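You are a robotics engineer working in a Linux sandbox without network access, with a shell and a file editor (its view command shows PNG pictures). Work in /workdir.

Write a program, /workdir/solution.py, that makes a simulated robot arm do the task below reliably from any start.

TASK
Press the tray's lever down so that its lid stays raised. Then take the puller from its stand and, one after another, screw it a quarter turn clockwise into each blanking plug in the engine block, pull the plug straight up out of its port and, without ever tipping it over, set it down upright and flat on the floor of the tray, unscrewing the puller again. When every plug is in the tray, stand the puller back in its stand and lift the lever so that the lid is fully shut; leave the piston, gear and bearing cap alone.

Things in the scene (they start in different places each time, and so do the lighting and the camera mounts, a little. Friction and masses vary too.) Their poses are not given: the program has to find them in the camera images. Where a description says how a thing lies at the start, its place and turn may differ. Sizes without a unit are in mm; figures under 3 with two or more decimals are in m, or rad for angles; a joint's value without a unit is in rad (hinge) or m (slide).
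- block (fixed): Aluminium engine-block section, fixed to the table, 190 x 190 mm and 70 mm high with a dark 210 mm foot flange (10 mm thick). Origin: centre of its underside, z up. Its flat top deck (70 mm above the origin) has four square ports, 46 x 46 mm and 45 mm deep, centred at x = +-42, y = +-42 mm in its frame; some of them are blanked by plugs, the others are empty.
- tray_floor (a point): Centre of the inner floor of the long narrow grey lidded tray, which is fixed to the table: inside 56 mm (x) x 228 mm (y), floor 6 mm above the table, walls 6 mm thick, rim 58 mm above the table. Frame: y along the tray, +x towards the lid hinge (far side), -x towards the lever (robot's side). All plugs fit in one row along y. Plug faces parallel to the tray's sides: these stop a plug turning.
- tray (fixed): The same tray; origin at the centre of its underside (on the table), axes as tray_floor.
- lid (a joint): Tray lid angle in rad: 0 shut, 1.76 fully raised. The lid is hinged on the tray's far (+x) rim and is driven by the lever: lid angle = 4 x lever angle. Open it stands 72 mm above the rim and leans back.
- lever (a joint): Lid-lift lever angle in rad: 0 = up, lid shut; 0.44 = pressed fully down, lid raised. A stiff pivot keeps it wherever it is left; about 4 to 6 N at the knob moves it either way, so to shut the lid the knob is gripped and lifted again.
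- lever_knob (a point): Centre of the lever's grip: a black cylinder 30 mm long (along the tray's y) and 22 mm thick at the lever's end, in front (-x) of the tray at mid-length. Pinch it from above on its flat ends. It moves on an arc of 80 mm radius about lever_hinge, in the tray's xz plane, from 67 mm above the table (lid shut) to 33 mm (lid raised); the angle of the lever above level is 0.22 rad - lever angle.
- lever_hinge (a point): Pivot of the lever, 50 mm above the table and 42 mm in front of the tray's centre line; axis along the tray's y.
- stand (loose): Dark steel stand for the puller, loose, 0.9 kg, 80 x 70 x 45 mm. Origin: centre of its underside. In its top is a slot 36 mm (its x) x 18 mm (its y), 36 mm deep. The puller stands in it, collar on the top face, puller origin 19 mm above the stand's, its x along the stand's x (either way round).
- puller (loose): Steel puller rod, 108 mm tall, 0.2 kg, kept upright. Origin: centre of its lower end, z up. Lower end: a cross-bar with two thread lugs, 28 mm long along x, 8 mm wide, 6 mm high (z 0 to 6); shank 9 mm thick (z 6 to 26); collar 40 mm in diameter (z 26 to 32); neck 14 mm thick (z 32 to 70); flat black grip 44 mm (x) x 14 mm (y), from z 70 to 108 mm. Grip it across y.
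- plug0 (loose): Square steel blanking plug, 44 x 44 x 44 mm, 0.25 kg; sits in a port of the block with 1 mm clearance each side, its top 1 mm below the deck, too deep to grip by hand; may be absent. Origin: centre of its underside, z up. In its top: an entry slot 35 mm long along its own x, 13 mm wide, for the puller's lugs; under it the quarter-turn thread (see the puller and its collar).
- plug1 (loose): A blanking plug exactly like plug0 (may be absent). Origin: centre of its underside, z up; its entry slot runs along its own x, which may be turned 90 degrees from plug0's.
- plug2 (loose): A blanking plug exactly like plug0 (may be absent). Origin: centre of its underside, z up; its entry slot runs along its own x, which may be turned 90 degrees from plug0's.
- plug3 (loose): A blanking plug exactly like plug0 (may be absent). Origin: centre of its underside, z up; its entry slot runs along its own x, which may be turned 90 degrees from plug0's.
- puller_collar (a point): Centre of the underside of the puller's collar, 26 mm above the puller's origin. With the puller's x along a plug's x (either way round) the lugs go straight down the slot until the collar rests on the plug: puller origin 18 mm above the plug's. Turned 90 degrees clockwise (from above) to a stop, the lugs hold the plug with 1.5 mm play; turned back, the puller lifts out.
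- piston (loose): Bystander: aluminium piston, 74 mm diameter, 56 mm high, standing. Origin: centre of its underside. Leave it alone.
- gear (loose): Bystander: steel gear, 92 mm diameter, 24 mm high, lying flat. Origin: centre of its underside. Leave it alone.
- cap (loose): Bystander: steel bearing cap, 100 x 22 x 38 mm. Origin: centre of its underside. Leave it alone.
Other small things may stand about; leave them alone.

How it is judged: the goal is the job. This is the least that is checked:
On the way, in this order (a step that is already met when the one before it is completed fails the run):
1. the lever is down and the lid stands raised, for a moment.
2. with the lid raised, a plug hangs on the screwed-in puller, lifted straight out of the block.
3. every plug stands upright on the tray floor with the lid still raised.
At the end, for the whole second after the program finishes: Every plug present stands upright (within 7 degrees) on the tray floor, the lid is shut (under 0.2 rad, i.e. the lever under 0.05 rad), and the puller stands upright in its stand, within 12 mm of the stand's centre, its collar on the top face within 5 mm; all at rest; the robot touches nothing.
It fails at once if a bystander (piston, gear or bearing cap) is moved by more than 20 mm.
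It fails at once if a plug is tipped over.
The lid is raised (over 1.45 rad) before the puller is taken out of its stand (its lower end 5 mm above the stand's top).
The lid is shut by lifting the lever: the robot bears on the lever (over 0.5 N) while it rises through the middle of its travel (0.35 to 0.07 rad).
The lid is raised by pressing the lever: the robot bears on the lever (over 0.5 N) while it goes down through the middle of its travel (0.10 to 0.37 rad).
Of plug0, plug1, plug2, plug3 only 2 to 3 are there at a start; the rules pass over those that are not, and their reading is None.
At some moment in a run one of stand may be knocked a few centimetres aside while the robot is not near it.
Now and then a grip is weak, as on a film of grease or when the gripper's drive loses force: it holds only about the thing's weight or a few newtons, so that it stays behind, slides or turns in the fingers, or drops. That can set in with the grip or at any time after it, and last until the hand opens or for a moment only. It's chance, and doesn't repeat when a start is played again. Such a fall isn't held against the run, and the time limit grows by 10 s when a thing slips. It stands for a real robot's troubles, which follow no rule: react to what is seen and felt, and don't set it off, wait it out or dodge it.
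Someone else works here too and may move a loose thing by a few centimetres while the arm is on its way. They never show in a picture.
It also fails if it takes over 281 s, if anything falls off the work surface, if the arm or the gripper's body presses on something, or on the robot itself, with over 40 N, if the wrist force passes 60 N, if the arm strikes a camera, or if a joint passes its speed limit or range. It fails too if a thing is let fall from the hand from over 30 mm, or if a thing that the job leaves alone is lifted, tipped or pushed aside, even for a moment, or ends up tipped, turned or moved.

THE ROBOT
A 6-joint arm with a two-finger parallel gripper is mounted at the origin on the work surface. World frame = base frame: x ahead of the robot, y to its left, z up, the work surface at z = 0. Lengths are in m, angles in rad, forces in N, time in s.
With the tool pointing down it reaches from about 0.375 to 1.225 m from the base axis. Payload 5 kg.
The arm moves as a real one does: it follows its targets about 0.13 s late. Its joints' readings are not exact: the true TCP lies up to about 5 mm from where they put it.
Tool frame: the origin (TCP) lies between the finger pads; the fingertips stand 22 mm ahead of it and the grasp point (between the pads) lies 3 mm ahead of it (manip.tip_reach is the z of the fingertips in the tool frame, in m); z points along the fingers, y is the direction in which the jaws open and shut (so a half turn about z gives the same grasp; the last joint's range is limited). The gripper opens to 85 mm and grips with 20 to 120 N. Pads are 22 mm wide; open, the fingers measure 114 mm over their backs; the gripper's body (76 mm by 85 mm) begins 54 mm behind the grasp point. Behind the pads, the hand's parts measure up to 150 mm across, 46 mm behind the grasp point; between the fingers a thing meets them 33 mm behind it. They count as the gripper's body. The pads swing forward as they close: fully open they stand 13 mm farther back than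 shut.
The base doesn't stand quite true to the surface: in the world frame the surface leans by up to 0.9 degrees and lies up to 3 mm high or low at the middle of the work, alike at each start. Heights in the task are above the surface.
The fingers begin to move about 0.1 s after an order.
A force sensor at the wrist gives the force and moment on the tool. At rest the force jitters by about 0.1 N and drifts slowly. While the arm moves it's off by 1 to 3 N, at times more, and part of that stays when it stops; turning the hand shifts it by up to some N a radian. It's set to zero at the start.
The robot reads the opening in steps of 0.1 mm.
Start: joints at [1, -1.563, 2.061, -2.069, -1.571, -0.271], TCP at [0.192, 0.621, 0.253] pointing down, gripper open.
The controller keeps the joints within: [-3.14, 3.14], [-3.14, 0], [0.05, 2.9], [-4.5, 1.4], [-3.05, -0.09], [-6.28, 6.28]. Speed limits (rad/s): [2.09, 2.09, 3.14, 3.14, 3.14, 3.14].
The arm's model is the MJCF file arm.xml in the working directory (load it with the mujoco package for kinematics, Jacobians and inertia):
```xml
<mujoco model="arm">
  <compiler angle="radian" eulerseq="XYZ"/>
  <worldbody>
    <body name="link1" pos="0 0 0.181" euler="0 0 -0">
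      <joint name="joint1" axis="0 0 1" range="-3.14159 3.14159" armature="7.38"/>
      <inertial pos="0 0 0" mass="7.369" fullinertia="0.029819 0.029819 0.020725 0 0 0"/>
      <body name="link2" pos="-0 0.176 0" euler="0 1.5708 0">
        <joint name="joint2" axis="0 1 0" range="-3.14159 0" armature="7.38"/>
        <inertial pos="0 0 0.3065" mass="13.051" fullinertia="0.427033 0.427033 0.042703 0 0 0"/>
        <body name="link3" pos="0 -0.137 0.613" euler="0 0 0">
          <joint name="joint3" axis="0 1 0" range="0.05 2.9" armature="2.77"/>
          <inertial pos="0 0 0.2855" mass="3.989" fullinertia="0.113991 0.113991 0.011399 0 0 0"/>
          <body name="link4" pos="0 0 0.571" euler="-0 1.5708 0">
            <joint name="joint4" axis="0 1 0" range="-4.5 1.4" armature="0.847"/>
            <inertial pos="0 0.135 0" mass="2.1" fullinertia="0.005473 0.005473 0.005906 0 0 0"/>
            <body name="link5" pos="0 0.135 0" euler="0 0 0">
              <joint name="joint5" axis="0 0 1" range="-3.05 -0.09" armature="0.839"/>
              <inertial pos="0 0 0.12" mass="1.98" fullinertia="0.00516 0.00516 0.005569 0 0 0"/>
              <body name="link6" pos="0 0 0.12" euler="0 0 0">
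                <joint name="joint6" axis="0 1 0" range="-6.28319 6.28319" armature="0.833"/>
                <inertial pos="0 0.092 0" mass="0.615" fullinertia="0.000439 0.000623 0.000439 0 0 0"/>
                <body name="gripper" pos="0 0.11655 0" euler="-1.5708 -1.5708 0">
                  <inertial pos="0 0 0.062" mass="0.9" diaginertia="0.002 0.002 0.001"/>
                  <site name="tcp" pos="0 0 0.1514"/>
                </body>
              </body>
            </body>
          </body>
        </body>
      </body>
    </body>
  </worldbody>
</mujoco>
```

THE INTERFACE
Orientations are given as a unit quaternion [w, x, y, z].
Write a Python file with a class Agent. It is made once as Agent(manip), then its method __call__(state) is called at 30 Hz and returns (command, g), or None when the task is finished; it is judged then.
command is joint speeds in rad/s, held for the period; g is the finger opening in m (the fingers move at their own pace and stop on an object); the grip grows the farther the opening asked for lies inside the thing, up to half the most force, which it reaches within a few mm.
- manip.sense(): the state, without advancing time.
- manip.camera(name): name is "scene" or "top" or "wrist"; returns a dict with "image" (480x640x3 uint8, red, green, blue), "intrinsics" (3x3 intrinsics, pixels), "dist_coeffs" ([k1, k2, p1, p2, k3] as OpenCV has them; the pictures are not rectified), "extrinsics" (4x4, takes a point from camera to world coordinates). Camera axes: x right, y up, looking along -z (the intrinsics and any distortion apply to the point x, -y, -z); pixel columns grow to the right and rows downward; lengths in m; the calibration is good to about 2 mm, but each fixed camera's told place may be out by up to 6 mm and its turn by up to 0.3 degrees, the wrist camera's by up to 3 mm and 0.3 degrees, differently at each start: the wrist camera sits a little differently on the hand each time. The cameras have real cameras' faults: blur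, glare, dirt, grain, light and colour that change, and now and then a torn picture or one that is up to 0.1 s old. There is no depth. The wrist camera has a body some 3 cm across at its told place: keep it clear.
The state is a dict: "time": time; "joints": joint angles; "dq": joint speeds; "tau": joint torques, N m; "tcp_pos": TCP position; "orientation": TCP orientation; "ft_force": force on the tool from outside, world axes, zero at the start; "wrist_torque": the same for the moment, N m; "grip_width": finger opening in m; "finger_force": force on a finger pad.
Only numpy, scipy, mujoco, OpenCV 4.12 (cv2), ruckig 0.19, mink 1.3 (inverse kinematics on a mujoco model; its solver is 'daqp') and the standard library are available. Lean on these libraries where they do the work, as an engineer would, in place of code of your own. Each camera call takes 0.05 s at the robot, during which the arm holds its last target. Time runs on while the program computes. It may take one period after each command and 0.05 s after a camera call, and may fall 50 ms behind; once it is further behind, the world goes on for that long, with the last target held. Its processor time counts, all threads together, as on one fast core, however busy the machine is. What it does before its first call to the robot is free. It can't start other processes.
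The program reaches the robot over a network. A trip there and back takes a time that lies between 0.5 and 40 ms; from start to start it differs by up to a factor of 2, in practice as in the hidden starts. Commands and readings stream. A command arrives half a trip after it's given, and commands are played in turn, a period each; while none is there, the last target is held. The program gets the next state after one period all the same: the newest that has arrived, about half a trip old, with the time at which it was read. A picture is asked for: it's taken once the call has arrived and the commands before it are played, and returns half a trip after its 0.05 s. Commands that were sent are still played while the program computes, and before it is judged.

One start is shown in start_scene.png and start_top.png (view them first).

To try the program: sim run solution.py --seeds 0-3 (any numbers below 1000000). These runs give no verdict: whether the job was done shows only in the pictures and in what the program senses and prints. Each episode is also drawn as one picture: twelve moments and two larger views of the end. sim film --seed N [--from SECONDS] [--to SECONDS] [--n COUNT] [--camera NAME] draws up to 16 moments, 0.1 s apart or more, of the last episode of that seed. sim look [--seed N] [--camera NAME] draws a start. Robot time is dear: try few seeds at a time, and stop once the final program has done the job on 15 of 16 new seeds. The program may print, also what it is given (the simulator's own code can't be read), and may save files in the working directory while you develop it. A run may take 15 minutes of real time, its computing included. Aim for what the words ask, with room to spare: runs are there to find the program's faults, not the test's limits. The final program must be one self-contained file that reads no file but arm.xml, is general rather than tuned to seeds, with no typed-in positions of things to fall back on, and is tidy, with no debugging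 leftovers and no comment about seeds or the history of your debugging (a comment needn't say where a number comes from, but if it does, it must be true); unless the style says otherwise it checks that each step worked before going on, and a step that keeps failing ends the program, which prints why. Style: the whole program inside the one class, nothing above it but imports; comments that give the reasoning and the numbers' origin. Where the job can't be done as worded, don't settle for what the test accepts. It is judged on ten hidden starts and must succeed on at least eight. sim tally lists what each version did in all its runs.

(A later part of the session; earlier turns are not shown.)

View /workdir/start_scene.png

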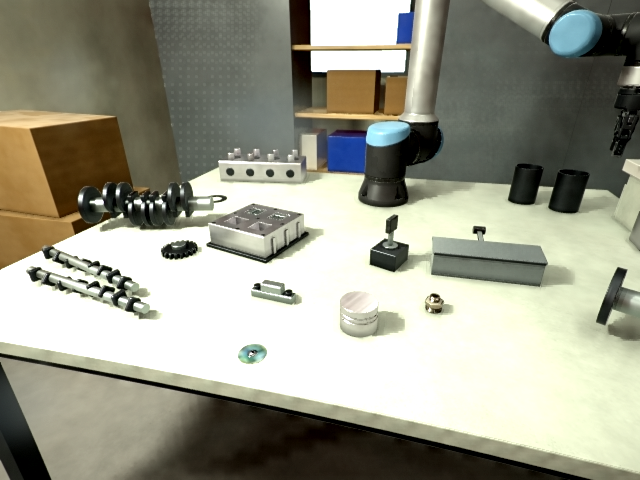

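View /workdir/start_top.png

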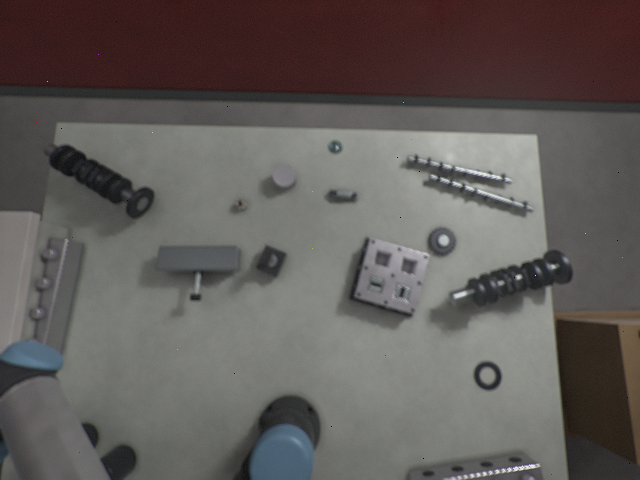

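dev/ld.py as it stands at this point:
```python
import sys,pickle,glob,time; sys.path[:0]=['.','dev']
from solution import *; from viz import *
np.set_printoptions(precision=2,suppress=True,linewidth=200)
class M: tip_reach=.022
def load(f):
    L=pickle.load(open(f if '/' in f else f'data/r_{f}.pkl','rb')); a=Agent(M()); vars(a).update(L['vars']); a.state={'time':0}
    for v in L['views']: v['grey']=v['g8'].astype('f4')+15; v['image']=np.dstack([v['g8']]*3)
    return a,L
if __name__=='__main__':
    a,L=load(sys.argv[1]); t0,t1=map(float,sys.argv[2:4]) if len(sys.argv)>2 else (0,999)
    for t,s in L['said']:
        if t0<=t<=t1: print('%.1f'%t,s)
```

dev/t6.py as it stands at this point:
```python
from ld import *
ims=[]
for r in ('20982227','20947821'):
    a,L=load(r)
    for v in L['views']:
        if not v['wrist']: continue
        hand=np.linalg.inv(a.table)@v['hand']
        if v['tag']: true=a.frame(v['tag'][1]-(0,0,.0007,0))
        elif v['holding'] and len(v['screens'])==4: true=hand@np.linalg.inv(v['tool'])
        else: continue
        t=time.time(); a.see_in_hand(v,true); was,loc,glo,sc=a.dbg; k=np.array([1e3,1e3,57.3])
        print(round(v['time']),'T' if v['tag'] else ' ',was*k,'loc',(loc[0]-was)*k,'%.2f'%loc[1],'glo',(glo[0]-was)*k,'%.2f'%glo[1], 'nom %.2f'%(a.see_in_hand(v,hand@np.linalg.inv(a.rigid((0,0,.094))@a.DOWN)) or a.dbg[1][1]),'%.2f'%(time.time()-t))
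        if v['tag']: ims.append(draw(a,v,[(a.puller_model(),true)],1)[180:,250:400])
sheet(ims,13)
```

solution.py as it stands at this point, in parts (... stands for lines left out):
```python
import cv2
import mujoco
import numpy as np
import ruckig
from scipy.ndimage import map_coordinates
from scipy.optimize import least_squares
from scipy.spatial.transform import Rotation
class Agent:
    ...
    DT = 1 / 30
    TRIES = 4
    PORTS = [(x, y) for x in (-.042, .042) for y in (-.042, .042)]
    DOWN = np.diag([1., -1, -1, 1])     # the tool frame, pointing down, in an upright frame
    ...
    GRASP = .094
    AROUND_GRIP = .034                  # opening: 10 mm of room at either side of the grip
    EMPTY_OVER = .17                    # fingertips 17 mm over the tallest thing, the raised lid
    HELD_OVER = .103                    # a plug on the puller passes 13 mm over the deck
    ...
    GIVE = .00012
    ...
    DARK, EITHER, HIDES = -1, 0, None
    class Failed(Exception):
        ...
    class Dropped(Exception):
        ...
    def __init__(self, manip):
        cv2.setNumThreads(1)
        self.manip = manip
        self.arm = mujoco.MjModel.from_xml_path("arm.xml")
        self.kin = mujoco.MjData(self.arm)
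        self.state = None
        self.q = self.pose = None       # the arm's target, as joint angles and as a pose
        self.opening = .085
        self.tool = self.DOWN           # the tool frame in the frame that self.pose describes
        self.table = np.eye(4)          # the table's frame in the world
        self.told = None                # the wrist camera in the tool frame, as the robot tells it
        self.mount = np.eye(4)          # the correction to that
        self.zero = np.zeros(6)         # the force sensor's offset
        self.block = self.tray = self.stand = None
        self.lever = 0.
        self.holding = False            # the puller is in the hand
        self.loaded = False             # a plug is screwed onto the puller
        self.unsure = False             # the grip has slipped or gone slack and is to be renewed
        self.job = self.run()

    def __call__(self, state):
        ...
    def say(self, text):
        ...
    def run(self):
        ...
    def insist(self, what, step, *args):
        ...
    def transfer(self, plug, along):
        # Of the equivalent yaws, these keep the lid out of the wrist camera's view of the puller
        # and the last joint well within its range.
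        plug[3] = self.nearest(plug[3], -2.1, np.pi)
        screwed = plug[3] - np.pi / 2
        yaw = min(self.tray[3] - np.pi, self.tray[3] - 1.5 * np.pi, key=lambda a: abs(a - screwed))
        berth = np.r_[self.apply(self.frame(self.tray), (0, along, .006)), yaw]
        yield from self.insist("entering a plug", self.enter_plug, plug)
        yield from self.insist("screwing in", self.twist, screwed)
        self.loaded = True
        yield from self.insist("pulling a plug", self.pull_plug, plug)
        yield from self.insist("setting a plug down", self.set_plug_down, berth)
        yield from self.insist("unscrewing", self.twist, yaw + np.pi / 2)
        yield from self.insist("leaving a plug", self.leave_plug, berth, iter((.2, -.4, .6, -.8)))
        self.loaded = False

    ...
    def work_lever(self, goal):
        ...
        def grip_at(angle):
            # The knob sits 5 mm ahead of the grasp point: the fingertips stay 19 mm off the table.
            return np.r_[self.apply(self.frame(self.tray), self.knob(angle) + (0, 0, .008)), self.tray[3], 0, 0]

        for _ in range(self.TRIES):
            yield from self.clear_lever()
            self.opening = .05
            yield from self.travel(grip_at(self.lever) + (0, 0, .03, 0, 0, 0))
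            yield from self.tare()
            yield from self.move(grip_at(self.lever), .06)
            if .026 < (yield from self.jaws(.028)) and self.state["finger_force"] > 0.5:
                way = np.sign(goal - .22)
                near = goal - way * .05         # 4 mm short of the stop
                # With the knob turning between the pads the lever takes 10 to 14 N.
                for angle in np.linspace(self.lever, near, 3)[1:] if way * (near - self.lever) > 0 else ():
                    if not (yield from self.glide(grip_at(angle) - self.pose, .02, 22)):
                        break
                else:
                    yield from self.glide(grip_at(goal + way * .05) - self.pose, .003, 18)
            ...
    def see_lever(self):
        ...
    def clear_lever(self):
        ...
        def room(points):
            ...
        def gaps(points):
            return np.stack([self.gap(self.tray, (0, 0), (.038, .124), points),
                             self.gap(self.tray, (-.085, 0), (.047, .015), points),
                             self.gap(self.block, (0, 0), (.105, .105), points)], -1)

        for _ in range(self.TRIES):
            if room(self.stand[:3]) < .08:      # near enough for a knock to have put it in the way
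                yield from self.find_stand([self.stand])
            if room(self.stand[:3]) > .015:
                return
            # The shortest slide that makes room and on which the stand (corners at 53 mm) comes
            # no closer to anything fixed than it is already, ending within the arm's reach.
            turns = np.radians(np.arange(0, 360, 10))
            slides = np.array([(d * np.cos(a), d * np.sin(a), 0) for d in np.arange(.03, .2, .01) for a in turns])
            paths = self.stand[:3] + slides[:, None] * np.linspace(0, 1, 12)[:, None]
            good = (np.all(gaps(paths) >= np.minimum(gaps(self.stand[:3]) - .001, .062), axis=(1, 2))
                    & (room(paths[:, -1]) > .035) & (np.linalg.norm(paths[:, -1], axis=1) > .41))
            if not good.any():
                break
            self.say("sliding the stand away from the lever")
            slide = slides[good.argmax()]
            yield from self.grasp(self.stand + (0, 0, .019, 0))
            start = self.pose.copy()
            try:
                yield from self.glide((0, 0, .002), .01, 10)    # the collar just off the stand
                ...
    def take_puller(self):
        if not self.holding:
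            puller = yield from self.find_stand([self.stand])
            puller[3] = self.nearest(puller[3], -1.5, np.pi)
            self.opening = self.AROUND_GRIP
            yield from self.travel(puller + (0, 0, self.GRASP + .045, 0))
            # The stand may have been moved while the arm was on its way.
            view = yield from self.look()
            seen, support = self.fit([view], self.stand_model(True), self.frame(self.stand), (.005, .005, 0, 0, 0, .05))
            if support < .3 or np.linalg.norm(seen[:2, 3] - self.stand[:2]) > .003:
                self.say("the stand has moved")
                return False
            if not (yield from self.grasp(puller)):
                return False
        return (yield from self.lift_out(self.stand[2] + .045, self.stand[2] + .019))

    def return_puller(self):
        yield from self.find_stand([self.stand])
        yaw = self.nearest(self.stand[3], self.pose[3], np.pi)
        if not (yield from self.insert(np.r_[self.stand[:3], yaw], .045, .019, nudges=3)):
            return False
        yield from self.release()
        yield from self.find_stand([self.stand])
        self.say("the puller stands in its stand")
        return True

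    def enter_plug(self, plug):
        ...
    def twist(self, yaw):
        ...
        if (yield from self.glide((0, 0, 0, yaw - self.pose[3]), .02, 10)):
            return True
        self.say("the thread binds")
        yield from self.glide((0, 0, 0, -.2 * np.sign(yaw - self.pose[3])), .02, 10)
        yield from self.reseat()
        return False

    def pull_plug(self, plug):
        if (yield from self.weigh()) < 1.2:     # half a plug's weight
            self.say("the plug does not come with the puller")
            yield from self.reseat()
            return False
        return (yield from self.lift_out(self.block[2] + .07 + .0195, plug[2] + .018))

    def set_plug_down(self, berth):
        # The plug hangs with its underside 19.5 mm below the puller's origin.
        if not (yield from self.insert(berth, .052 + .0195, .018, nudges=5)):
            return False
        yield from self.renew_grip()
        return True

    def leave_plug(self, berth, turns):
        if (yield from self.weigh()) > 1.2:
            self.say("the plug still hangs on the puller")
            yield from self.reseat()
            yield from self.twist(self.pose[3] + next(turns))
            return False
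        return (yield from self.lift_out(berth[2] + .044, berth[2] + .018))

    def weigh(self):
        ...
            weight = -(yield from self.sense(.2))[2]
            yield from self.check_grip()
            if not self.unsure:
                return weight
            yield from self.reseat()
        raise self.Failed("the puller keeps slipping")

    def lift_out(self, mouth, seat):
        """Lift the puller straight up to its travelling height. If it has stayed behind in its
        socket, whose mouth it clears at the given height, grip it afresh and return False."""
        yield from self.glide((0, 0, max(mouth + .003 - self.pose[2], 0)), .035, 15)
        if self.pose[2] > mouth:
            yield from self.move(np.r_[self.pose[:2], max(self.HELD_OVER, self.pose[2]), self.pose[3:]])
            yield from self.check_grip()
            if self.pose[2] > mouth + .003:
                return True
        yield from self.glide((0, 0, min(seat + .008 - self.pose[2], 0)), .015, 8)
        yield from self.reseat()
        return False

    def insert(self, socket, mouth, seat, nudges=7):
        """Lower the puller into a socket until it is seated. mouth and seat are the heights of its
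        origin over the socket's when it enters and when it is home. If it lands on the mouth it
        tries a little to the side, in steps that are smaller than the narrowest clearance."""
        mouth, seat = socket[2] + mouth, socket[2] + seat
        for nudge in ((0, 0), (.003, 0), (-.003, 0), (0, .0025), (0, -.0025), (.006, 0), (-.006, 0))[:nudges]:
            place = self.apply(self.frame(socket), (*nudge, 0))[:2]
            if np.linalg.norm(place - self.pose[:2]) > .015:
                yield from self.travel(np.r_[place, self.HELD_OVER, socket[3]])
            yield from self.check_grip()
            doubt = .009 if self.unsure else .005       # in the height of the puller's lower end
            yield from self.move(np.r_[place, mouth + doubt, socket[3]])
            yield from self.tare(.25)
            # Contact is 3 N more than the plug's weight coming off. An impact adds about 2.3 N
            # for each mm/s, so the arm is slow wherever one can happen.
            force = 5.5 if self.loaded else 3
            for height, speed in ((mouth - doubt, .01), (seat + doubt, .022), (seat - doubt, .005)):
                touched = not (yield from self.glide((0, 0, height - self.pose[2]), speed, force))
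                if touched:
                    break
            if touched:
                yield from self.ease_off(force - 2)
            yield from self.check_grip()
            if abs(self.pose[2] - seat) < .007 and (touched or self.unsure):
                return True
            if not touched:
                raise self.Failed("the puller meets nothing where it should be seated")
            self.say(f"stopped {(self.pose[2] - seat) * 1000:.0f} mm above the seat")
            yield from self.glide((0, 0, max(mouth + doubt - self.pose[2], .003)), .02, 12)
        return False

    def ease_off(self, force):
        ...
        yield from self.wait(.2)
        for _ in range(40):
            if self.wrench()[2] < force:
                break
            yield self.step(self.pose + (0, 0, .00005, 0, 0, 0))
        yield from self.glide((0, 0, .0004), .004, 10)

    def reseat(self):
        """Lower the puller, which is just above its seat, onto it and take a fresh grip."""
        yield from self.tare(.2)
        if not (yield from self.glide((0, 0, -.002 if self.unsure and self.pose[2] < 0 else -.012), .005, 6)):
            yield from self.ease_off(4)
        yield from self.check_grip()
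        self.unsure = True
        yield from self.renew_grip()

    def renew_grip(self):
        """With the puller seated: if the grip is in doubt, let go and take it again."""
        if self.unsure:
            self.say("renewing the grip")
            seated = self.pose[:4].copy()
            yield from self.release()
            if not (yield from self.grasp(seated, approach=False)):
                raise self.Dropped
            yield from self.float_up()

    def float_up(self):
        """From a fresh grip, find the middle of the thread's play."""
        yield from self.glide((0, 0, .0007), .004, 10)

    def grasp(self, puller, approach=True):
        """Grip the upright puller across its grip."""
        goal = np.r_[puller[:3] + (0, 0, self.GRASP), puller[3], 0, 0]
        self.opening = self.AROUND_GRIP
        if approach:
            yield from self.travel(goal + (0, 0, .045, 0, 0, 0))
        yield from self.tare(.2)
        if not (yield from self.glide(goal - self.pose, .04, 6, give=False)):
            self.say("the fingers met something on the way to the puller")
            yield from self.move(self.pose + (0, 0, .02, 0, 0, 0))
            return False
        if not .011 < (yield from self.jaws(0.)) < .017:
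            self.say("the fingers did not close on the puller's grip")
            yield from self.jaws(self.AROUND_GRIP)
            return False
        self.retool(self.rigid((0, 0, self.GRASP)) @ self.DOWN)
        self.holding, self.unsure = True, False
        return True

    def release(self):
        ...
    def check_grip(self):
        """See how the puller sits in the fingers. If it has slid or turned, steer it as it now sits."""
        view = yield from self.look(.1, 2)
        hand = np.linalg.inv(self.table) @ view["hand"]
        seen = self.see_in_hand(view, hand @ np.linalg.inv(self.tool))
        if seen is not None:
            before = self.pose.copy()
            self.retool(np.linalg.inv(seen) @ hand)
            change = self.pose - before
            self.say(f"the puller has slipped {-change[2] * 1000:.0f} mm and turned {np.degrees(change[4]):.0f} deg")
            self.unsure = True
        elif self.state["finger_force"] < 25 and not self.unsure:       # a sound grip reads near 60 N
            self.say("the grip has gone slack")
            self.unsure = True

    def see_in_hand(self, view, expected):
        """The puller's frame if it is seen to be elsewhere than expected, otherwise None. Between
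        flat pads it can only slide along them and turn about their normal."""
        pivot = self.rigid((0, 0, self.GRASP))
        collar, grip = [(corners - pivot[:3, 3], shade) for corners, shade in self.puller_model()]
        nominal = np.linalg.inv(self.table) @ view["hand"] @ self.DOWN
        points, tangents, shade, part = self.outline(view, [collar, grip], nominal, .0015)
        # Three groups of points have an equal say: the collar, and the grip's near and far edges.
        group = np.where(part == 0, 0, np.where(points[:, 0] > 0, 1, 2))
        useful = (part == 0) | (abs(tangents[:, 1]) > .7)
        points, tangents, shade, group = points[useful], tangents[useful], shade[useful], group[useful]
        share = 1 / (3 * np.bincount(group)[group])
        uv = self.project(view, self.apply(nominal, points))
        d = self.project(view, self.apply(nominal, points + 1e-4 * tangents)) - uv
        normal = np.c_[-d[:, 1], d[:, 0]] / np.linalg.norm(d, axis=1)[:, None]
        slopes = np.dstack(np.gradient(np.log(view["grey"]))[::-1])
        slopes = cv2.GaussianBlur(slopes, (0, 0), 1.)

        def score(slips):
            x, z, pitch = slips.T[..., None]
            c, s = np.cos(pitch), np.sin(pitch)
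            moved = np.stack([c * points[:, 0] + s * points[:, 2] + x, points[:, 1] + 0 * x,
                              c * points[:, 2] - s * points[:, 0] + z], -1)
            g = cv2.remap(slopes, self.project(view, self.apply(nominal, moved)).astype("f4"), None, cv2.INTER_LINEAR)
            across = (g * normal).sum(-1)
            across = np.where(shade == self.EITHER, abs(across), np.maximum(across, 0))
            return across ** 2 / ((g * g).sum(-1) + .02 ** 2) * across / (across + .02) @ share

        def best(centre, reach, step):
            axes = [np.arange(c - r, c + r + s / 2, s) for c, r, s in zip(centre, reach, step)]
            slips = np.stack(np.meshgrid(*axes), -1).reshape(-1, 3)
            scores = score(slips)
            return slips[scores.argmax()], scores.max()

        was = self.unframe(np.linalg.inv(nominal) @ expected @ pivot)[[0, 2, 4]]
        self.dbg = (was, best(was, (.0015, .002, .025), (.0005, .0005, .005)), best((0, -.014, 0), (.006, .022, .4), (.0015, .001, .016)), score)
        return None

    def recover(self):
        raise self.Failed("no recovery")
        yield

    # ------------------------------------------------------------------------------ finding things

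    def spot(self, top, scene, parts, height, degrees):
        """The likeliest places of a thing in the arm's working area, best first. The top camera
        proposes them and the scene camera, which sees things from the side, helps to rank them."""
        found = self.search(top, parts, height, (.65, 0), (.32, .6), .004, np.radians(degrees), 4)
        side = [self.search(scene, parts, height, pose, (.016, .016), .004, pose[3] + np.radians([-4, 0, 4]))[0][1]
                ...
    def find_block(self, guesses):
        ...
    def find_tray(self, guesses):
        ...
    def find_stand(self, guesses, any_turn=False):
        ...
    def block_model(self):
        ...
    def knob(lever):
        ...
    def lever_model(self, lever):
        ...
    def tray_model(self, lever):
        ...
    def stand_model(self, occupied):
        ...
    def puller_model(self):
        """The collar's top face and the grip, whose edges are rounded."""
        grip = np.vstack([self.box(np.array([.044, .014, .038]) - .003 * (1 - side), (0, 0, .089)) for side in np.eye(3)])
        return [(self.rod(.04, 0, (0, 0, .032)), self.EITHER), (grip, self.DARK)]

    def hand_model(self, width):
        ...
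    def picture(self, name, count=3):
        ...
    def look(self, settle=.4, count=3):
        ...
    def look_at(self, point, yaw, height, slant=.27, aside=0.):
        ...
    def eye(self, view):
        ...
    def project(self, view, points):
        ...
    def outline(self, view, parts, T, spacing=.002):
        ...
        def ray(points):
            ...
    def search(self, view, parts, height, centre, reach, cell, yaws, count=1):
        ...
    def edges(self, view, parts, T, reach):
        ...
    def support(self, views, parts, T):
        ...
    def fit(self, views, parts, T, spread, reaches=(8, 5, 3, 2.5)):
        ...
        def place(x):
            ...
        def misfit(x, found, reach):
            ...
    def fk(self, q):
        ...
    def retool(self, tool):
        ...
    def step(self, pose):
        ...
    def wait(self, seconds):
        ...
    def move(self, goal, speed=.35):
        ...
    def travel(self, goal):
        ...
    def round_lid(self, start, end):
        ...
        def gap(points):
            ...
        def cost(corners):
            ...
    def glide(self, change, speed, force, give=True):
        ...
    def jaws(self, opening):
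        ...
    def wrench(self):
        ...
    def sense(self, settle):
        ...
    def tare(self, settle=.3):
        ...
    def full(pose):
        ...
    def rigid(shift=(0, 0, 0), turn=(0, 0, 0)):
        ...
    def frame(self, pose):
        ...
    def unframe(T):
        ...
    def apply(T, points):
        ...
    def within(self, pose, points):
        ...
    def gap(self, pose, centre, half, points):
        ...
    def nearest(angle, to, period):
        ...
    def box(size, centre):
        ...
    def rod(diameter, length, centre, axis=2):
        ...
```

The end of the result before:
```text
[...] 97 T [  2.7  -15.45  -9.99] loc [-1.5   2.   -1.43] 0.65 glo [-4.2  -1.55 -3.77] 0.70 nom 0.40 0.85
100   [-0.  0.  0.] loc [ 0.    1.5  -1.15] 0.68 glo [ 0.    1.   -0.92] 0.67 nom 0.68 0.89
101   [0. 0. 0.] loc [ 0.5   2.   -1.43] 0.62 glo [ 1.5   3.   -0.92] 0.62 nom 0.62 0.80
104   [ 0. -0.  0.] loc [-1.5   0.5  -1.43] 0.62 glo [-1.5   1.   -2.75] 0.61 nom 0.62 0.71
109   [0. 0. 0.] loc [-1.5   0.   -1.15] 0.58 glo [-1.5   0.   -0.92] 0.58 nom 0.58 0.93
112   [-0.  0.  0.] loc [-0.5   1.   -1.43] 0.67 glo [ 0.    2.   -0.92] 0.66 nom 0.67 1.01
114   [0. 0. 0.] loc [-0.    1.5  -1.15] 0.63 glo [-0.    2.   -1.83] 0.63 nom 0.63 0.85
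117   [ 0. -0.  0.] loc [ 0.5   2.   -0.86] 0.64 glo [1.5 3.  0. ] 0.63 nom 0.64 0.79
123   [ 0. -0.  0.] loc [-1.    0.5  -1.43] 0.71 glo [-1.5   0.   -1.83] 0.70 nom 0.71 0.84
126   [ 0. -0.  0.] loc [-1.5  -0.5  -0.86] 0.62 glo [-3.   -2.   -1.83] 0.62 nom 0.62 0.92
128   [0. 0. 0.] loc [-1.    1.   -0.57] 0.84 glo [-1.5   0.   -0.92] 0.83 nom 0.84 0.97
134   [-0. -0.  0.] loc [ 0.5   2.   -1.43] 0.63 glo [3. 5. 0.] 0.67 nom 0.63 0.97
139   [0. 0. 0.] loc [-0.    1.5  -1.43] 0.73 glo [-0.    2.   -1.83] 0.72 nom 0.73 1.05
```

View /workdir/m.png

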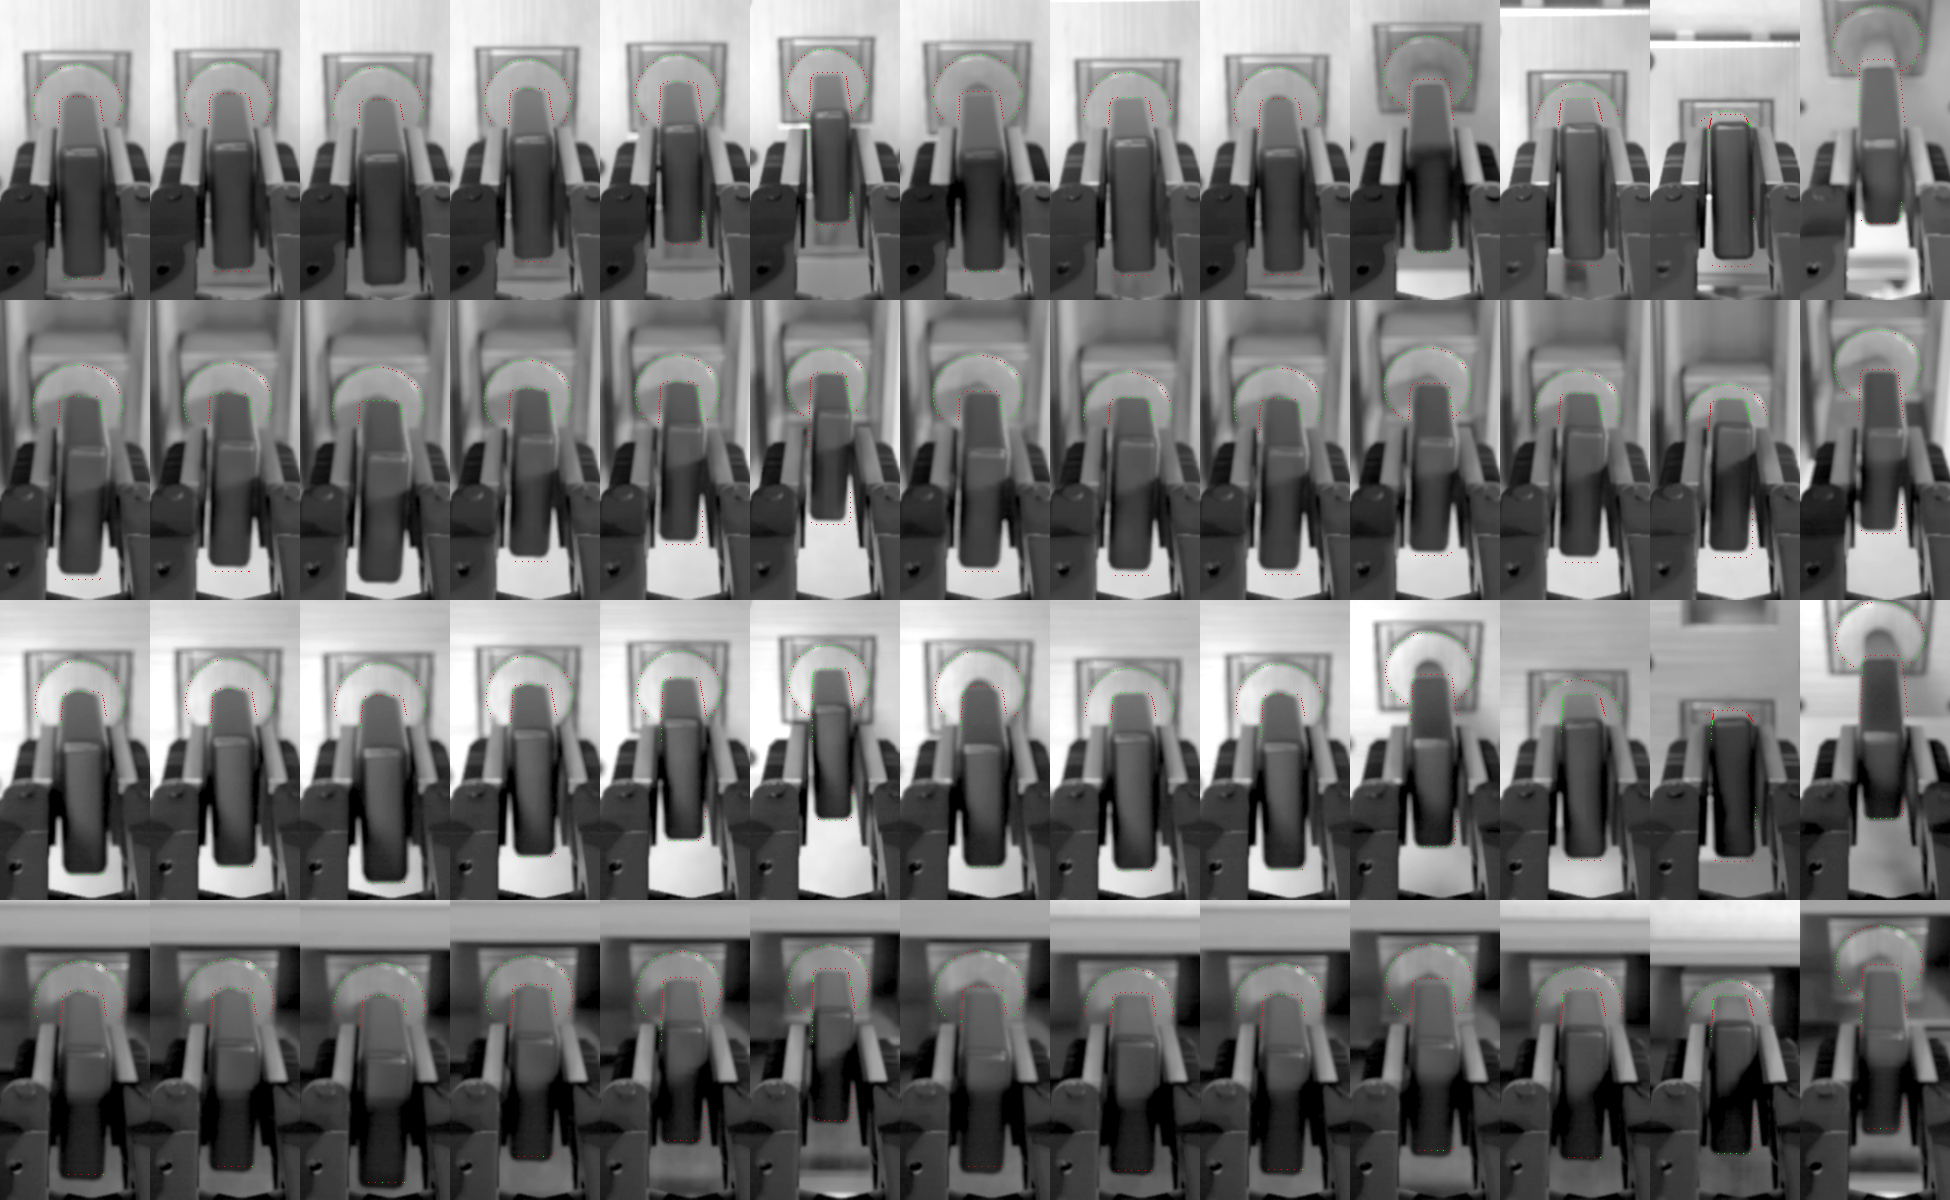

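```bash
cd /workdir; python - <<'E'
s=open('solution.py').read()
a=s.index("            return across ** 2 / ((g * g)"); b=s.index("    def recover(self):")
s=s[:a]+'''            match = across ** 2 / ((g * g).sum(-1) + .02 ** 2) * across / (across + .02) @ share
            # One picture hardly shows a slide along the line of sight. Weight pulls along z, so a
            # sideways slide has to earn its place.
            return match - 20 * abs(slips[:, 0] - was[0])

        def best(centre, reach, step):
            axes = [np.arange(c - r, c + r + s / 2, s) for c, r, s in zip(centre, reach, step)]
            slips = np.stack(np.meshgrid(*axes), -1).reshape(-1, 3)
            scores = score(slips)
            return slips[scores.argmax()], scores.max()

        was = self.unframe(np.linalg.inv(nominal) @ expected @ pivot)[[0, 2, 4]]
        _, unmoved = best(was, (.001, .002, .025), (.001, .0005, .005))
        slip, _ = best((was[0], -.014, 0), (0, .022, .4), (1, .001, .016))
        slip, moved = best(slip, (.004, .003, .04), (.001, .00075, .008))
        self.dbg = was, unmoved, slip, moved
        if moved < max(unmoved + .06, .4):
            return None
        return nominal @ self.rigid((slip[0], 0, slip[1]), (0, slip[2], 0)) @ np.linalg.inv(pivot)

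'''+s[b:]
s=s.replace("- .003 * (1 - side), (0, 0, .089))","- (.005, .003, .005) * (1 - side), (0, 0, .089))")
open('solution.py','w').write(s)
E
cat > dev/t6.py <<'E'
from ld import *
for r in sys.argv[1:]:
    a,L=load(r)
    for v in L['views']:
        if not v['wrist']: continue
        hand=np.linalg.inv(a.table)@v['hand']; k=np.array([1e3,1e3,57.3])
        if v['tag']: 
            a.see_in_hand(v,a.frame(v['tag'][1]-(0,0,.0007,0))); true=a.dbg[0]
        elif v['holding'] and len(v['screens'])==4: true=np.zeros(3)
        else: continue
        t=time.time(); r=a.see_in_hand(v,hand@np.linalg.inv(a.rigid((0,0,.094))@a.DOWN)); was,u,sl,m=a.dbg; e=sl-true
        print(round(v['time']),'T' if v['tag'] else ' ',(true*k).round(),'err',(e*k).round(1),'tip %.1f'%(1e3*(e[0]-.094*e[2])),'%.2f %.2f'%(u,m),'MOVED' if r is not None else '', '%.2f'%(time.time()-t))
E
python dev/t6.py 20982227 20947821
```

```text
55   [0. 0. 0.] err [-0.   1.   0.5] tip -0.8 0.57 0.57  0.10
56   [0. 0. 0.] err [2.  2.3 0.5] tip 1.2 0.55 0.55  0.08
61   [0. 0. 0.] err [1.  0.8 0. ] tip 1.0 0.56 0.56  0.07
64 T [ 0. -1. -0.] err [ 1.   2.4 -6.9] tip 12.3 0.55 0.53  0.07
64 T [ 0. -4. -0.] err [1.  0.4 0.9] tip -0.5 0.49 0.56 MOVED 0.06
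65 T [ 0.  2. -0.] err [3.  2.7 2.3] tip -0.8 0.50 0.55  0.07
66 T [ 0. -8. -0.] err [-0.  -0.3  0. ] tip -0.0 0.38 0.61 MOVED 0.07
66 T [  0. -15.  -0.] err [-0.  -0.3  0.5] tip -0.8 0.34 0.65 MOVED 0.06
67 T [  0. -25.  -0.] err [-0.  -0.3  0.9] tip -1.5 0.12 0.66 MOVED 0.06
68 T [ 0. -3. -4.] err [-1.2 -0.1 -0.6] tip -0.2 0.48 0.57 MOVED 0.06
69 T [-0. -3.  4.] err [ 0.2 -0.3  0.6] tip -0.8 0.54 0.64 MOVED 0.06
70 T [-3. -6.  0.] err [3.  2.7 2.3] tip -0.8 0.56 0.61  0.06
71 T [  2.  -9. -10.] err [-1.5  0.6 -1.5] tip 0.9 0.27 0.68 MOVED 0.06
72 T [-1. -9. 10.] err [ 1.5 13.6 12.9] tip -19.7 0.34 0.52 MOVED 0.05
73 T [ -7. -14.  20.] err [ 7.2  5.1 -5.8] tip 16.7 0.42 0.66 MOVED 0.07
75 T [  5. -15. -20.] err [-3.4 -5.3 10.4] tip -20.4 0.18 0.53 MOVED 0.09
78   [0. 0. 0.] err [ 0.   1.  -8.7] tip 14.3 0.57 0.57  0.07
80   [0. 0. 0.] err [ 1.   1.5 -5.5] tip 10.0 0.53 0.58  0.09
82   [0. 0. 0.] err [2.  1.3 0.9] tip 0.5 0.57 0.60  0.08
88   [0. 0. 0.] err [ 1.  -0.2  0.9] tip -0.5 0.59 0.59  0.07
90 T [ 0. -1. -0.] err [-0.  -1.1 -0.5] tip 0.7 0.76 0.76  0.07
91 T [ 0. -4. -0.] err [-0.  -0.6 -0.5] tip 0.7 0.64 0.77 MOVED 0.06
92 T [ 0.  2. -0.] err [-0.  -1.  -0.5] tip 0.7 0.74 0.74  0.07
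93 T [ 0. -8. -0.] err [-0.  -0.6 -0.5] tip 0.7 0.32 0.78 MOVED 0.05
93 T [  0. -15.  -0.] err [-0.  -1.1  0. ] tip -0.0 0.11 0.78 MOVED 0.06
94 T [  0. -25.  -0.] err [-0.  -1.1  0. ] tip -0.0 0.16 0.79 MOVED 0.06
95 T [ 0. -3. -4.] err [-0.2 -0.3 -0.6] tip 0.8 0.63 0.76 MOVED 0.06
96 T [-0. -3.  4.] err [ 0.2 -0.6 -0.3] tip 0.7 0.62 0.77 MOVED 0.06
97 T [-3. -6.  0.] err [2.  1.2 0.9] tip 0.5 0.64 0.71 MOVED 0.06
98 T [ 1. -9. -5.] err [-0.7 -1.1 -1. ] tip 0.8 0.08 0.77 MOVED 0.09
99 T [-1. -9.  5.] err [ 0.7 -0.3  0.5] tip -0.1 0.38 0.75 MOVED 0.07
100 T [ -5. -15.  10.] err [4.7 3.1 8.8] tip -9.8 0.35 0.66 MOVED 0.08
101 T [  3. -15. -10.] err [-2.7 -3.5 -2.4] tip 1.2 0.08 0.79 MOVED 0.07
104   [0. 0. 0.] err [ 0.  -1.  -0.9] tip 1.5 0.78 0.78  0.07
105   [0. 0. 0.] err [ 0.  -1.7  0. ] tip -0.0 0.68 0.68  0.08
107   [0. 0. 0.] err [ 1.   0.5 -5. ] tip 9.3 0.56 0.54  0.07
112   [0. 0. 0.] err [2.  0.3 0.9] tip 0.5 0.62 0.62  0.07
115   [0. 0. 0.] err [ 1.  -1.2  0.9] tip -0.5 0.59 0.59  0.06
116   [0. 0. 0.] err [-0.  -0.7 -6.4] tip 10.5 0.58 0.60  0.06
118   [0. 0. 0.] err [2.  0.3 1.4] tip -0.3 0.63 0.62  0.06
124   [0. 0. 0.] err [ 0.  -2.  -0.5] tip 0.8 0.63 0.63  0.06
127   [0. 0. 0.] err [ 0.  -2.  -0.5] tip 0.8 0.77 0.77  0.05
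128   [0. 0. 0.] err [-0.  -1.2  0. ] tip -0.0 0.69 0.69  0.06
130   [0. 0. 0.] err [ 0. -1. -5.] tip 8.3 0.57 0.56  0.07
135   [0. 0. 0.] err [ 1.  -1.2  1.4] tip -1.3 0.58 0.58  0.06
138   [0. 0. 0.] err [ 2.   2.3 -8.3] tip 15.5 0.55 0.58  0.06
139   [0. 0. 0.] err [ 2.   1.3 -4.6] tip 9.5 0.57 0.64 MOVED 0.06
141   [0. 0. 0.] err [ 0.  -1.7  0.5] tip -0.8 0.73 0.73  0.06
146   [0. 0. 0.] err [ 0.  -2.   0.5] tip -0.8 0.74 0.74  0.05
149   [0. 0. 0.] err [ 1.  -1.2  0.9] tip -0.5 0.60 0.60  0.06
151   [0. 0. 0.] err [ 1.   0.5 -4.6] tip 8.5 0.51 0.50  0.06
155   [0. 0. 0.] err [2.  0.5 0. ] tip 2.0 0.64 0.64  0.08
159   [0. 0. 0.] err [ 0.  -2.  -0.5] tip 0.8 0.77 0.77  0.09
44   [0. 0. 0.] err [ 2.   3.3 -1.4] tip 4.3 0.64 0.66  0.08
45   [0. 0. 0.] err [ 1.   1.8 -1.4] tip 3.3 0.56 0.56  0.08
50   [0. 0. 0.] err [1.  1.5 0. ] tip 1.0 0.70 0.69  0.08
53 T [ 0. -1.  0.] err [-0.   0.7 -0.5] tip 0.8 0.71 0.71  0.10
53 T [ 0. -4.  0.] err [-0.  -0.1  0.5] tip -0.8 0.72 0.73  0.07
54 T [0. 2. 0.] err [1.  1.5 0.9] tip -0.5 0.67 0.69  0.06
55 T [ 0. -8.  0.] err [-0.  -0.1  0.5] tip -0.8 0.32 0.75 MOVED 0.06
55 T [  0. -15.   0.] err [-0.   0.7 -0. ] tip -0.0 0.15 0.77 MOVED 0.07
56 T [  0. -25.   0.] err [-0.  -0.1  0.5] tip -0.8 0.20 0.77 MOVED 0.06
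57 T [ 0. -3. -4.] err [-0.2  0.9 -0.1] tip 0.0 0.54 0.62 MOVED 0.08
58 T [-0. -3.  4.] err [0.2 0.7 0.1] tip -0.1 0.64 0.73 MOVED 0.06
59 T [-3. -6.  0.] err [2.  2.9 1.4] tip -0.2 0.69 0.70  0.05
60 T [  1.  -9. -10.] err [-1.5 -0.4 -1. ] tip 0.2 0.10 0.71 MOVED 0.07
61 T [-1. -9. 10.] err [1.5 1.6 1.5] tip -0.9 0.21 0.54 MOVED 0.07
62 T [ -7. -14.  20.] err [ 7.2  6.1 -2.1] tip 10.7 0.28 0.63 MOVED 0.08
64 T [  5. -15. -20.] err [ -5.3 -13.3  -3.8] tip 1.0 0.10 0.50 MOVED 0.10
67   [0. 0. 0.] err [ 0.  -7.7  0. ] tip -0.0 0.34 0.77 MOVED 0.08
70   [0. 0. 0.] err [1.  3.5 0.9] tip -0.5 0.67 0.70  0.08
73   [0. 0. 0.] err [  0.    5.8 -10.5] tip 17.3 0.64 0.68  0.07
75   [0. 0. 0.] err [2.  4.5 1.4] tip -0.3 0.59 0.63  0.07
77   [0. 0. 0.] err [3.  6.  1.4] tip 0.7 0.51 0.56  0.07
83   [0. 0. 0.] err [0. 3. 0.] tip -0.0 0.68 0.72  0.07
86 T [-0. -1.  0.] err [ 2.   4.9 -0. ] tip 2.0 0.61 0.62  0.08
87 T [ 0. -4.  0.] err [ 1.   4.2 -0.9] tip 2.5 0.66 0.65  0.06
88 T [-0.  2.  0.] err [ 0.   3.  -0.9] tip 1.5 0.37 0.60 MOVED 0.05
88 T [ 0. -8.  0.] err [-0.   2.7 -1.4] tip 2.3 0.55 0.70 MOVED 0.05
89 T [  0. -15.   0.] err [-0.   2.7 -0.9] tip 1.5 0.17 0.74 MOVED 0.05
90 T [  0. -25.   0.] err [-0.   2.7 -0.9] tip 1.5 0.37 0.73 MOVED 0.08
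91 T [ 0. -3. -4.] err [-0.2  4.4 -1.5] tip 2.3 0.56 0.66 MOVED 0.05
92 T [-0. -3.  4.] err [ 0.2  2.7 -1.2] tip 2.2 0.69 0.73  0.05
93 T [-3. -6.  0.] err [3.  5.7 0.9] tip 1.5 0.67 0.67  0.05
93 T [ 1. -9. -5.] err [-0.7  3.7 -1.9] tip 2.4 0.09 0.67 MOVED 0.07
95 T [-1. -9.  5.] err [ 0.7  2.7 -0.4] tip 1.4 0.35 0.69 MOVED 0.07
95 T [ -5. -15.  10.] err [4.7 6.1 5.6] tip -4.5 0.34 0.56 MOVED 0.06
97 T [  3. -15. -10.] err [-1.7  2.2 -1.9] tip 1.5 0.37 0.71 MOVED 0.08
100   [0. 0. 0.] err [ 2.   4.5 -0.5] tip 2.8 0.64 0.66  0.07
101   [0. 0. 0.] err [ 0.   3.  -2.3] tip 3.8 0.56 0.59  0.09
104   [0. 0. 0.] err [ 0.   3.  -2.3] tip 3.8 0.54 0.60  0.09
109   [0. 0. 0.] err [ 0.   2.8 -0.9] tip 1.5 0.55 0.56  0.08
112   [0. 0. 0.] err [ 1.   2.8 -0.5] tip 1.8 0.64 0.66  0.09
114   [0. 0. 0.] err [ 2.   4.5 -0.5] tip 2.8 0.59 0.63  0.09
117   [0. 0. 0.] err [ 2.   4.5 -0.5] tip 2.8 0.59 0.62  0.08
123   [0. 0. 0.] err [ 1.   3.5 -0.5] tip 1.8 0.70 0.70  0.09
126   [0. 0. 0.] err [ 0.   2.  -0.5] tip 0.8 0.64 0.64  0.08
128   [0. 0. 0.] err [0.  2.3 0. ] tip -0.0 0.79 0.82  0.07
134   [0. 0. 0.] err [ 3.   6.  -0.9] tip 4.5 0.56 0.64 MOVED 0.10
139   [0. 0. 0.] err [ 2.   4.5 -0.5] tip 2.8 0.69 0.72  0.09
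```

```bash
cd /workdir; python - <<'E'
s=open('solution.py').read()
def rep(a,b,n=1):
    global s
    assert s.count(a)>=1,a
    s=s.replace(a,b)
def between(a,b,new):
    global s
    i=s.index(a); j=s.index(b,i); s=s[:i]+new+s[j:]
rep("        # Three groups of points have an equal say: the collar, and the grip's near and far edges.","        # The collar and the grip's near and far edges each have a fixed share of the say.")
rep("share = 1 / (3 * np.bincount(group)[group])","share = np.array([.55, .15, .3])[group] / np.bincount(group)[group]")
rep("""            # One picture hardly shows a slide along the line of sight. Weight pulls along z, so a
            # sideways slide has to earn its place.
            return match - 20 * abs(slips[:, 0] - was[0])""","""            # One picture hardly shows a slide along the line of sight. Weight pulls along z, so a
            # sideways slide or a turn has to earn its place.
            return match - 20 * abs(slips[:, 0] - was[0]) - .3 * abs(slips[:, 2] - was[2])""")
rep("best((was[0], -.014, 0), (0, .022, .4)","best((was[0], -.011, 0), (0, .025, .4)")
rep('["finger_force"] < 25','["finger_force"] < 40')
rep("near = goal - way * .05         # 4 mm short of the stop","near = goal - way * .03         # 2.4 mm short of the stop")
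rep("""                    yield from self.glide(grip_at(goal + way * .05) - self.pose, .003, 18)""","""                    # Turning, the knob also creeps some 4 mm in the pads, so the hand may go 9 mm beyond.
                    yield from self.glide(grip_at(goal + way * .11) - self.pose, .0035, 19)""")
rep("        self.lever = 0.\n","        self.lever = 0.\n        self.seat = None                # where the puller's origin was when it last stood on something\n")
between("    def lift_out(","    def insert(",'''    def lift_out(self, depth):
        """Lift the puller straight out of a socket of this depth to its travelling height. If it has
        stayed behind, grip it afresh and return False."""
        mouth = self.seat[2] + depth
        yield from self.glide((0, 0, max(mouth + .003 - self.pose[2], 0)), .035, 15)
        if self.pose[2] > mouth:
            yield from self.move(np.r_[self.pose[:2], max(self.HELD_OVER, self.pose[2]), self.pose[3:]])
            yield from self.check_grip()
            if self.pose[2] > mouth + .002:
                return True
        yield from self.reseat()
        return False

''')
rep("self.lift_out(self.stand[2] + .045, self.stand[2] + .019)","self.lift_out(.026)")
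rep("self.lift_out(self.block[2] + .07 + .0195, plug[2] + .018)","self.lift_out(.0465)")
rep("self.pull_plug, plug)","self.pull_plug)"); rep("def pull_plug(self, plug)","def pull_plug(self)")
rep("        return (yield from self.lift_out(berth[2] + .044, berth[2] + .018))","        self.loaded = False\n        return (yield from self.lift_out(.026))")
rep("self.leave_plug, berth, iter((.2, -.4, .6, -.8)))\n        self.loaded = False\n","self.leave_plug, iter((.2, -.4, .6, -.8)))\n")
rep("def leave_plug(self, berth, turns)","def leave_plug(self, turns)")
rep("""        mouth, seat = socket[2] + mouth, socket[2] + seat
""","""        mouth, seat = socket[2] + mouth, socket[2] + seat
        if not (yield from self.get_clear()):
            return False
""")
rep("""    def return_puller(self):
""","""    def return_puller(self):
        if not (yield from self.get_clear()):
            return False
""")
rep("""    def insert(self""","""    def get_clear(self):
        \"\"\"A puller that has been picked up again may stand in any of the sockets, the deepest being 54 mm.\"\"\"
        return np.linalg.norm(self.pose[:3] - self.seat) > .005 or (yield from self.lift_out(.054))

    def insert(self""")
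rep("""(touched or self.unsure):
                return True""","""(touched or self.unsure):
                self.seat = np.r_[place, seat]
                return True""")
between("    def reseat(","    def grasp(",'''    def reseat(self):
        """Lower the puller back onto the seat it has just left and take a fresh grip."""
        yield from self.tare(.2)
        for above, speed in ((.009, .012), (-.004, .005)):
            if not (yield from self.glide((0, 0, min(self.seat[2] + above - self.pose[2], 0)), speed, 6)):
                yield from self.ease_off(4)
                break
        self.unsure = True
        yield from self.renew_grip()

    def renew_grip(self):
        """With the puller seated: if the grip is in doubt, let go and take it again."""
        if self.unsure:
            self.say("renewing the grip")
            seated = np.r_[self.seat, self.pose[3]]
            yield from self.release()
            if not (yield from self.grasp(seated, approach=False)):
                raise self.Dropped

''')
rep("""        self.holding, self.unsure = True, False
        return True""","""        self.holding, self.unsure, self.seat = True, False, puller[:3].copy()
        yield from self.glide((0, 0, .0007), .004, 10)      # in a plug, the middle of the thread's play
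        return True""")
rep("yield from self.glide((0, 0, .002), .01, 10)    # the collar just off the stand","yield from self.glide((0, 0, .001), .01, 10)    # the collar well off the stand")
between("    def recover(","    # ------------------------------------------------------------------------------ finding",'''    def recover(self):
        """Find the puller where it has been left or has landed, and grip it again."""
        near, yaw = self.pose[:3].copy(), self.pose[3]
        if self.holding:
            yield from self.release()
        parts = self.puller_model()
        for _ in range(self.TRIES):
            # High enough to pass over a puller that stands on a plug on the deck.
            yield from self.move(np.r_[self.pose[:2], max(self.pose[2], .24), self.pose[3:]], .15)
            views = []
            for turn, slant in ((0, .25), (0, 0), (np.pi / 2 * np.sign(-2 - yaw), .25)):
                views.append((yield from self.look_at(np.r_[near[:2], .08], yaw + turn, .26, slant)))
            # Upright, it is in the stand or on a plug that stands low, in a port or on the deck.
            fits = []
            for height in (.02, .043, .088):
                raised = [(corners + (0, 0, height), shade) for corners, shade in parts]
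                for pose, _ in self.search(views[0], raised, height + .06, near, (.08, .08), .002,
                                           np.radians(np.arange(0, 180, 10)), 2):
                    fits.append(self.fit(views, parts, self.frame(pose + (0, 0, height, 0)), (.005, .005, .005, 0, 0, .1)))
            T, support = max(fits, key=lambda fit: fit[1])
            if support < .4:
                continue
            puller = self.unframe(T)[:4]
            puller[3] = self.nearest(puller[3], yaw, np.pi)
            if (yield from self.grasp(puller)):
                return
        raise self.Failed("cannot find the puller upright")

''')
open('solution.py','w').write(s)
E
python dev/t6.py 20982227 20947821 | awk '/ T /||/MOVED/'
```

```text
64 T [ 0. -1. -0.] err [-0.  -0.3  0.5] tip -0.8 0.57 0.57  0.10
64 T [ 0. -4. -0.] err [-0.  -0.3  0.5] tip -0.8 0.52 0.58  0.09
65 T [ 0.  2. -0.] err [-0.   0.5  0. ] tip -0.0 0.57 0.57  0.09
66 T [ 0. -8. -0.] err [-0.  -0.3  0.5] tip -0.8 0.43 0.62 MOVED 0.09
66 T [  0. -15.  -0.] err [-0.  -0.3  0.5] tip -0.8 0.39 0.64 MOVED 0.10
67 T [  0. -25.  -0.] err [-0.  -0.3  0.5] tip -0.8 0.16 0.65 MOVED 0.06
68 T [ 0. -3. -4.] err [-1.2 -0.1 -0.6] tip -0.2 0.45 0.57 MOVED 0.05
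69 T [-0. -3.  4.] err [ 0.2 -0.3  0.1] tip -0.1 0.51 0.60 MOVED 0.05
70 T [-3. -6.  0.] err [3.  2.7 2.3] tip -0.8 0.55 0.61  0.06
71 T [  2.  -9. -10.] err [-1.5  0.6 -1.5] tip 0.9 0.27 0.58 MOVED 0.06
72 T [-1. -9. 10.] err [ 0.5 -0.9  0.6] tip -0.4 0.38 0.41  0.07
73 T [ -7. -14.  20.] err [ 7.2  5.1 -5.8] tip 16.7 0.29 0.48 MOVED 0.06
75 T [  5. -15. -20.] err [ -5.4 -10.   28.7] tip -52.5 0.18 0.34  0.08
90 T [ 0. -1. -0.] err [-0.  -0.6 -0.5] tip 0.7 0.74 0.74  0.09
91 T [ 0. -4. -0.] err [-0.  -0.6 -0.5] tip 0.7 0.62 0.75 MOVED 0.10
92 T [ 0.  2. -0.] err [-0.  -1.  -0.5] tip 0.7 0.73 0.73  0.09
93 T [ 0. -8. -0.] err [-0.  -0.6 -0.5] tip 0.7 0.39 0.76 MOVED 0.09
93 T [  0. -15.  -0.] err [-0.  -1.3  0. ] tip -0.0 0.16 0.76 MOVED 0.10
94 T [  0. -25.  -0.] err [-0.  -0.6  0. ] tip -0.0 0.21 0.76 MOVED 0.09
95 T [ 0. -3. -4.] err [-0.2 -0.3 -0.6] tip 0.8 0.55 0.72 MOVED 0.08
96 T [-0. -3.  4.] err [ 0.2 -0.6 -0.3] tip 0.7 0.56 0.72 MOVED 0.08
97 T [-3. -6.  0.] err [3.  2.4 1.4] tip 0.8 0.64 0.71 MOVED 0.08
98 T [ 1. -9. -5.] err [-0.7 -1.1 -1. ] tip 0.8 0.12 0.73 MOVED 0.09
99 T [-1. -9.  5.] err [ 0.7 -0.3  0.1] tip 0.6 0.32 0.70 MOVED 0.10
100 T [ -5. -15.  10.] err [1.7 0.1 1. ] tip -0.0 0.30 0.56 MOVED 0.09
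101 T [  3. -15. -10.] err [-2.7 -3.3 -2.4] tip 1.2 0.13 0.71 MOVED 0.09
53 T [ 0. -1.  0.] err [-0.   0.7 -0. ] tip -0.0 0.70 0.70  0.09
53 T [ 0. -4.  0.] err [-0.   0.7 -0. ] tip -0.0 0.69 0.71  0.09
54 T [0. 2. 0.] err [-0.   0.7 -0. ] tip 0.0 0.66 0.67  0.09
55 T [ 0. -8.  0.] err [-0.   0.7 -0. ] tip -0.0 0.35 0.72 MOVED 0.08
55 T [  0. -15.   0.] err [-0.   0.7 -0. ] tip -0.0 0.25 0.73 MOVED 0.08
56 T [  0. -25.   0.] err [-0.  -0.1  0.5] tip -0.8 0.26 0.73 MOVED 0.08
57 T [ 0. -3. -4.] err [-0.2  1.4 -0.1] tip 0.0 0.54 0.65 MOVED 0.09
58 T [-0. -3.  4.] err [0.2 0.7 0.1] tip -0.1 0.57 0.66 MOVED 0.06
59 T [-3. -6.  0.] err [3.  3.7 1.8] tip 0.0 0.67 0.68  0.06
60 T [  1.  -9. -10.] err [-1.5 -0.4 -1. ] tip 0.2 0.15 0.66 MOVED 0.06
61 T [-1. -9. 10.] err [1.5 1.6 1. ] tip -0.2 0.22 0.47 MOVED 0.06
62 T [ -7. -14.  20.] err [ 7.2  6.1 -2.1] tip 10.7 0.19 0.46 MOVED 0.05
64 T [  5. -15. -20.] err [-2.3 -1.3 -2. ] tip 1.0 0.14 0.52 MOVED 0.07
67   [0. 0. 0.] err [ 0. -7.  0.] tip -0.0 0.38 0.75 MOVED 0.07
86 T [-0. -1.  0.] err [ 0.   3.4 -1.4] tip 2.3 0.66 0.67  0.07
87 T [ 0. -4.  0.] err [-0.   2.7 -0.9] tip 1.5 0.69 0.69  0.06
88 T [-0.  2.  0.] err [ 0.   3.5 -1.4] tip 2.3 0.43 0.67 MOVED 0.07
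88 T [ 0. -8.  0.] err [-0.   2.7 -1.4] tip 2.3 0.58 0.71 MOVED 0.06
89 T [  0. -15.   0.] err [-0.   2.7 -0.9] tip 1.5 0.27 0.73 MOVED 0.06
90 T [  0. -25.   0.] err [-0.   2.7 -0.9] tip 1.5 0.39 0.72 MOVED 0.06
91 T [ 0. -3. -4.] err [-0.2  3.7 -1.1] tip 1.6 0.52 0.68 MOVED 0.06
92 T [-0. -3.  4.] err [ 0.2  2.7 -1.2] tip 2.2 0.67 0.71  0.07
93 T [-3. -6.  0.] err [3.  5.7 0.9] tip 1.5 0.70 0.70  0.07
93 T [ 1. -9. -5.] err [-0.7  3.4 -1.9] tip 2.4 0.12 0.68 MOVED 0.06
95 T [-1. -9.  5.] err [ 0.7  2.7 -0.9] tip 2.2 0.37 0.68 MOVED 0.07
95 T [ -5. -15.  10.] err [ 1.7  3.1 -0.4] tip 2.3 0.35 0.54 MOVED 0.06
97 T [  3. -15. -10.] err [-1.7  3.  -2.4] tip 2.2 0.38 0.66 MOVED 0.06
134   [0. 0. 0.] err [ 0.   3.  -2.8] tip 4.5 0.63 0.71 MOVED 0.06
```

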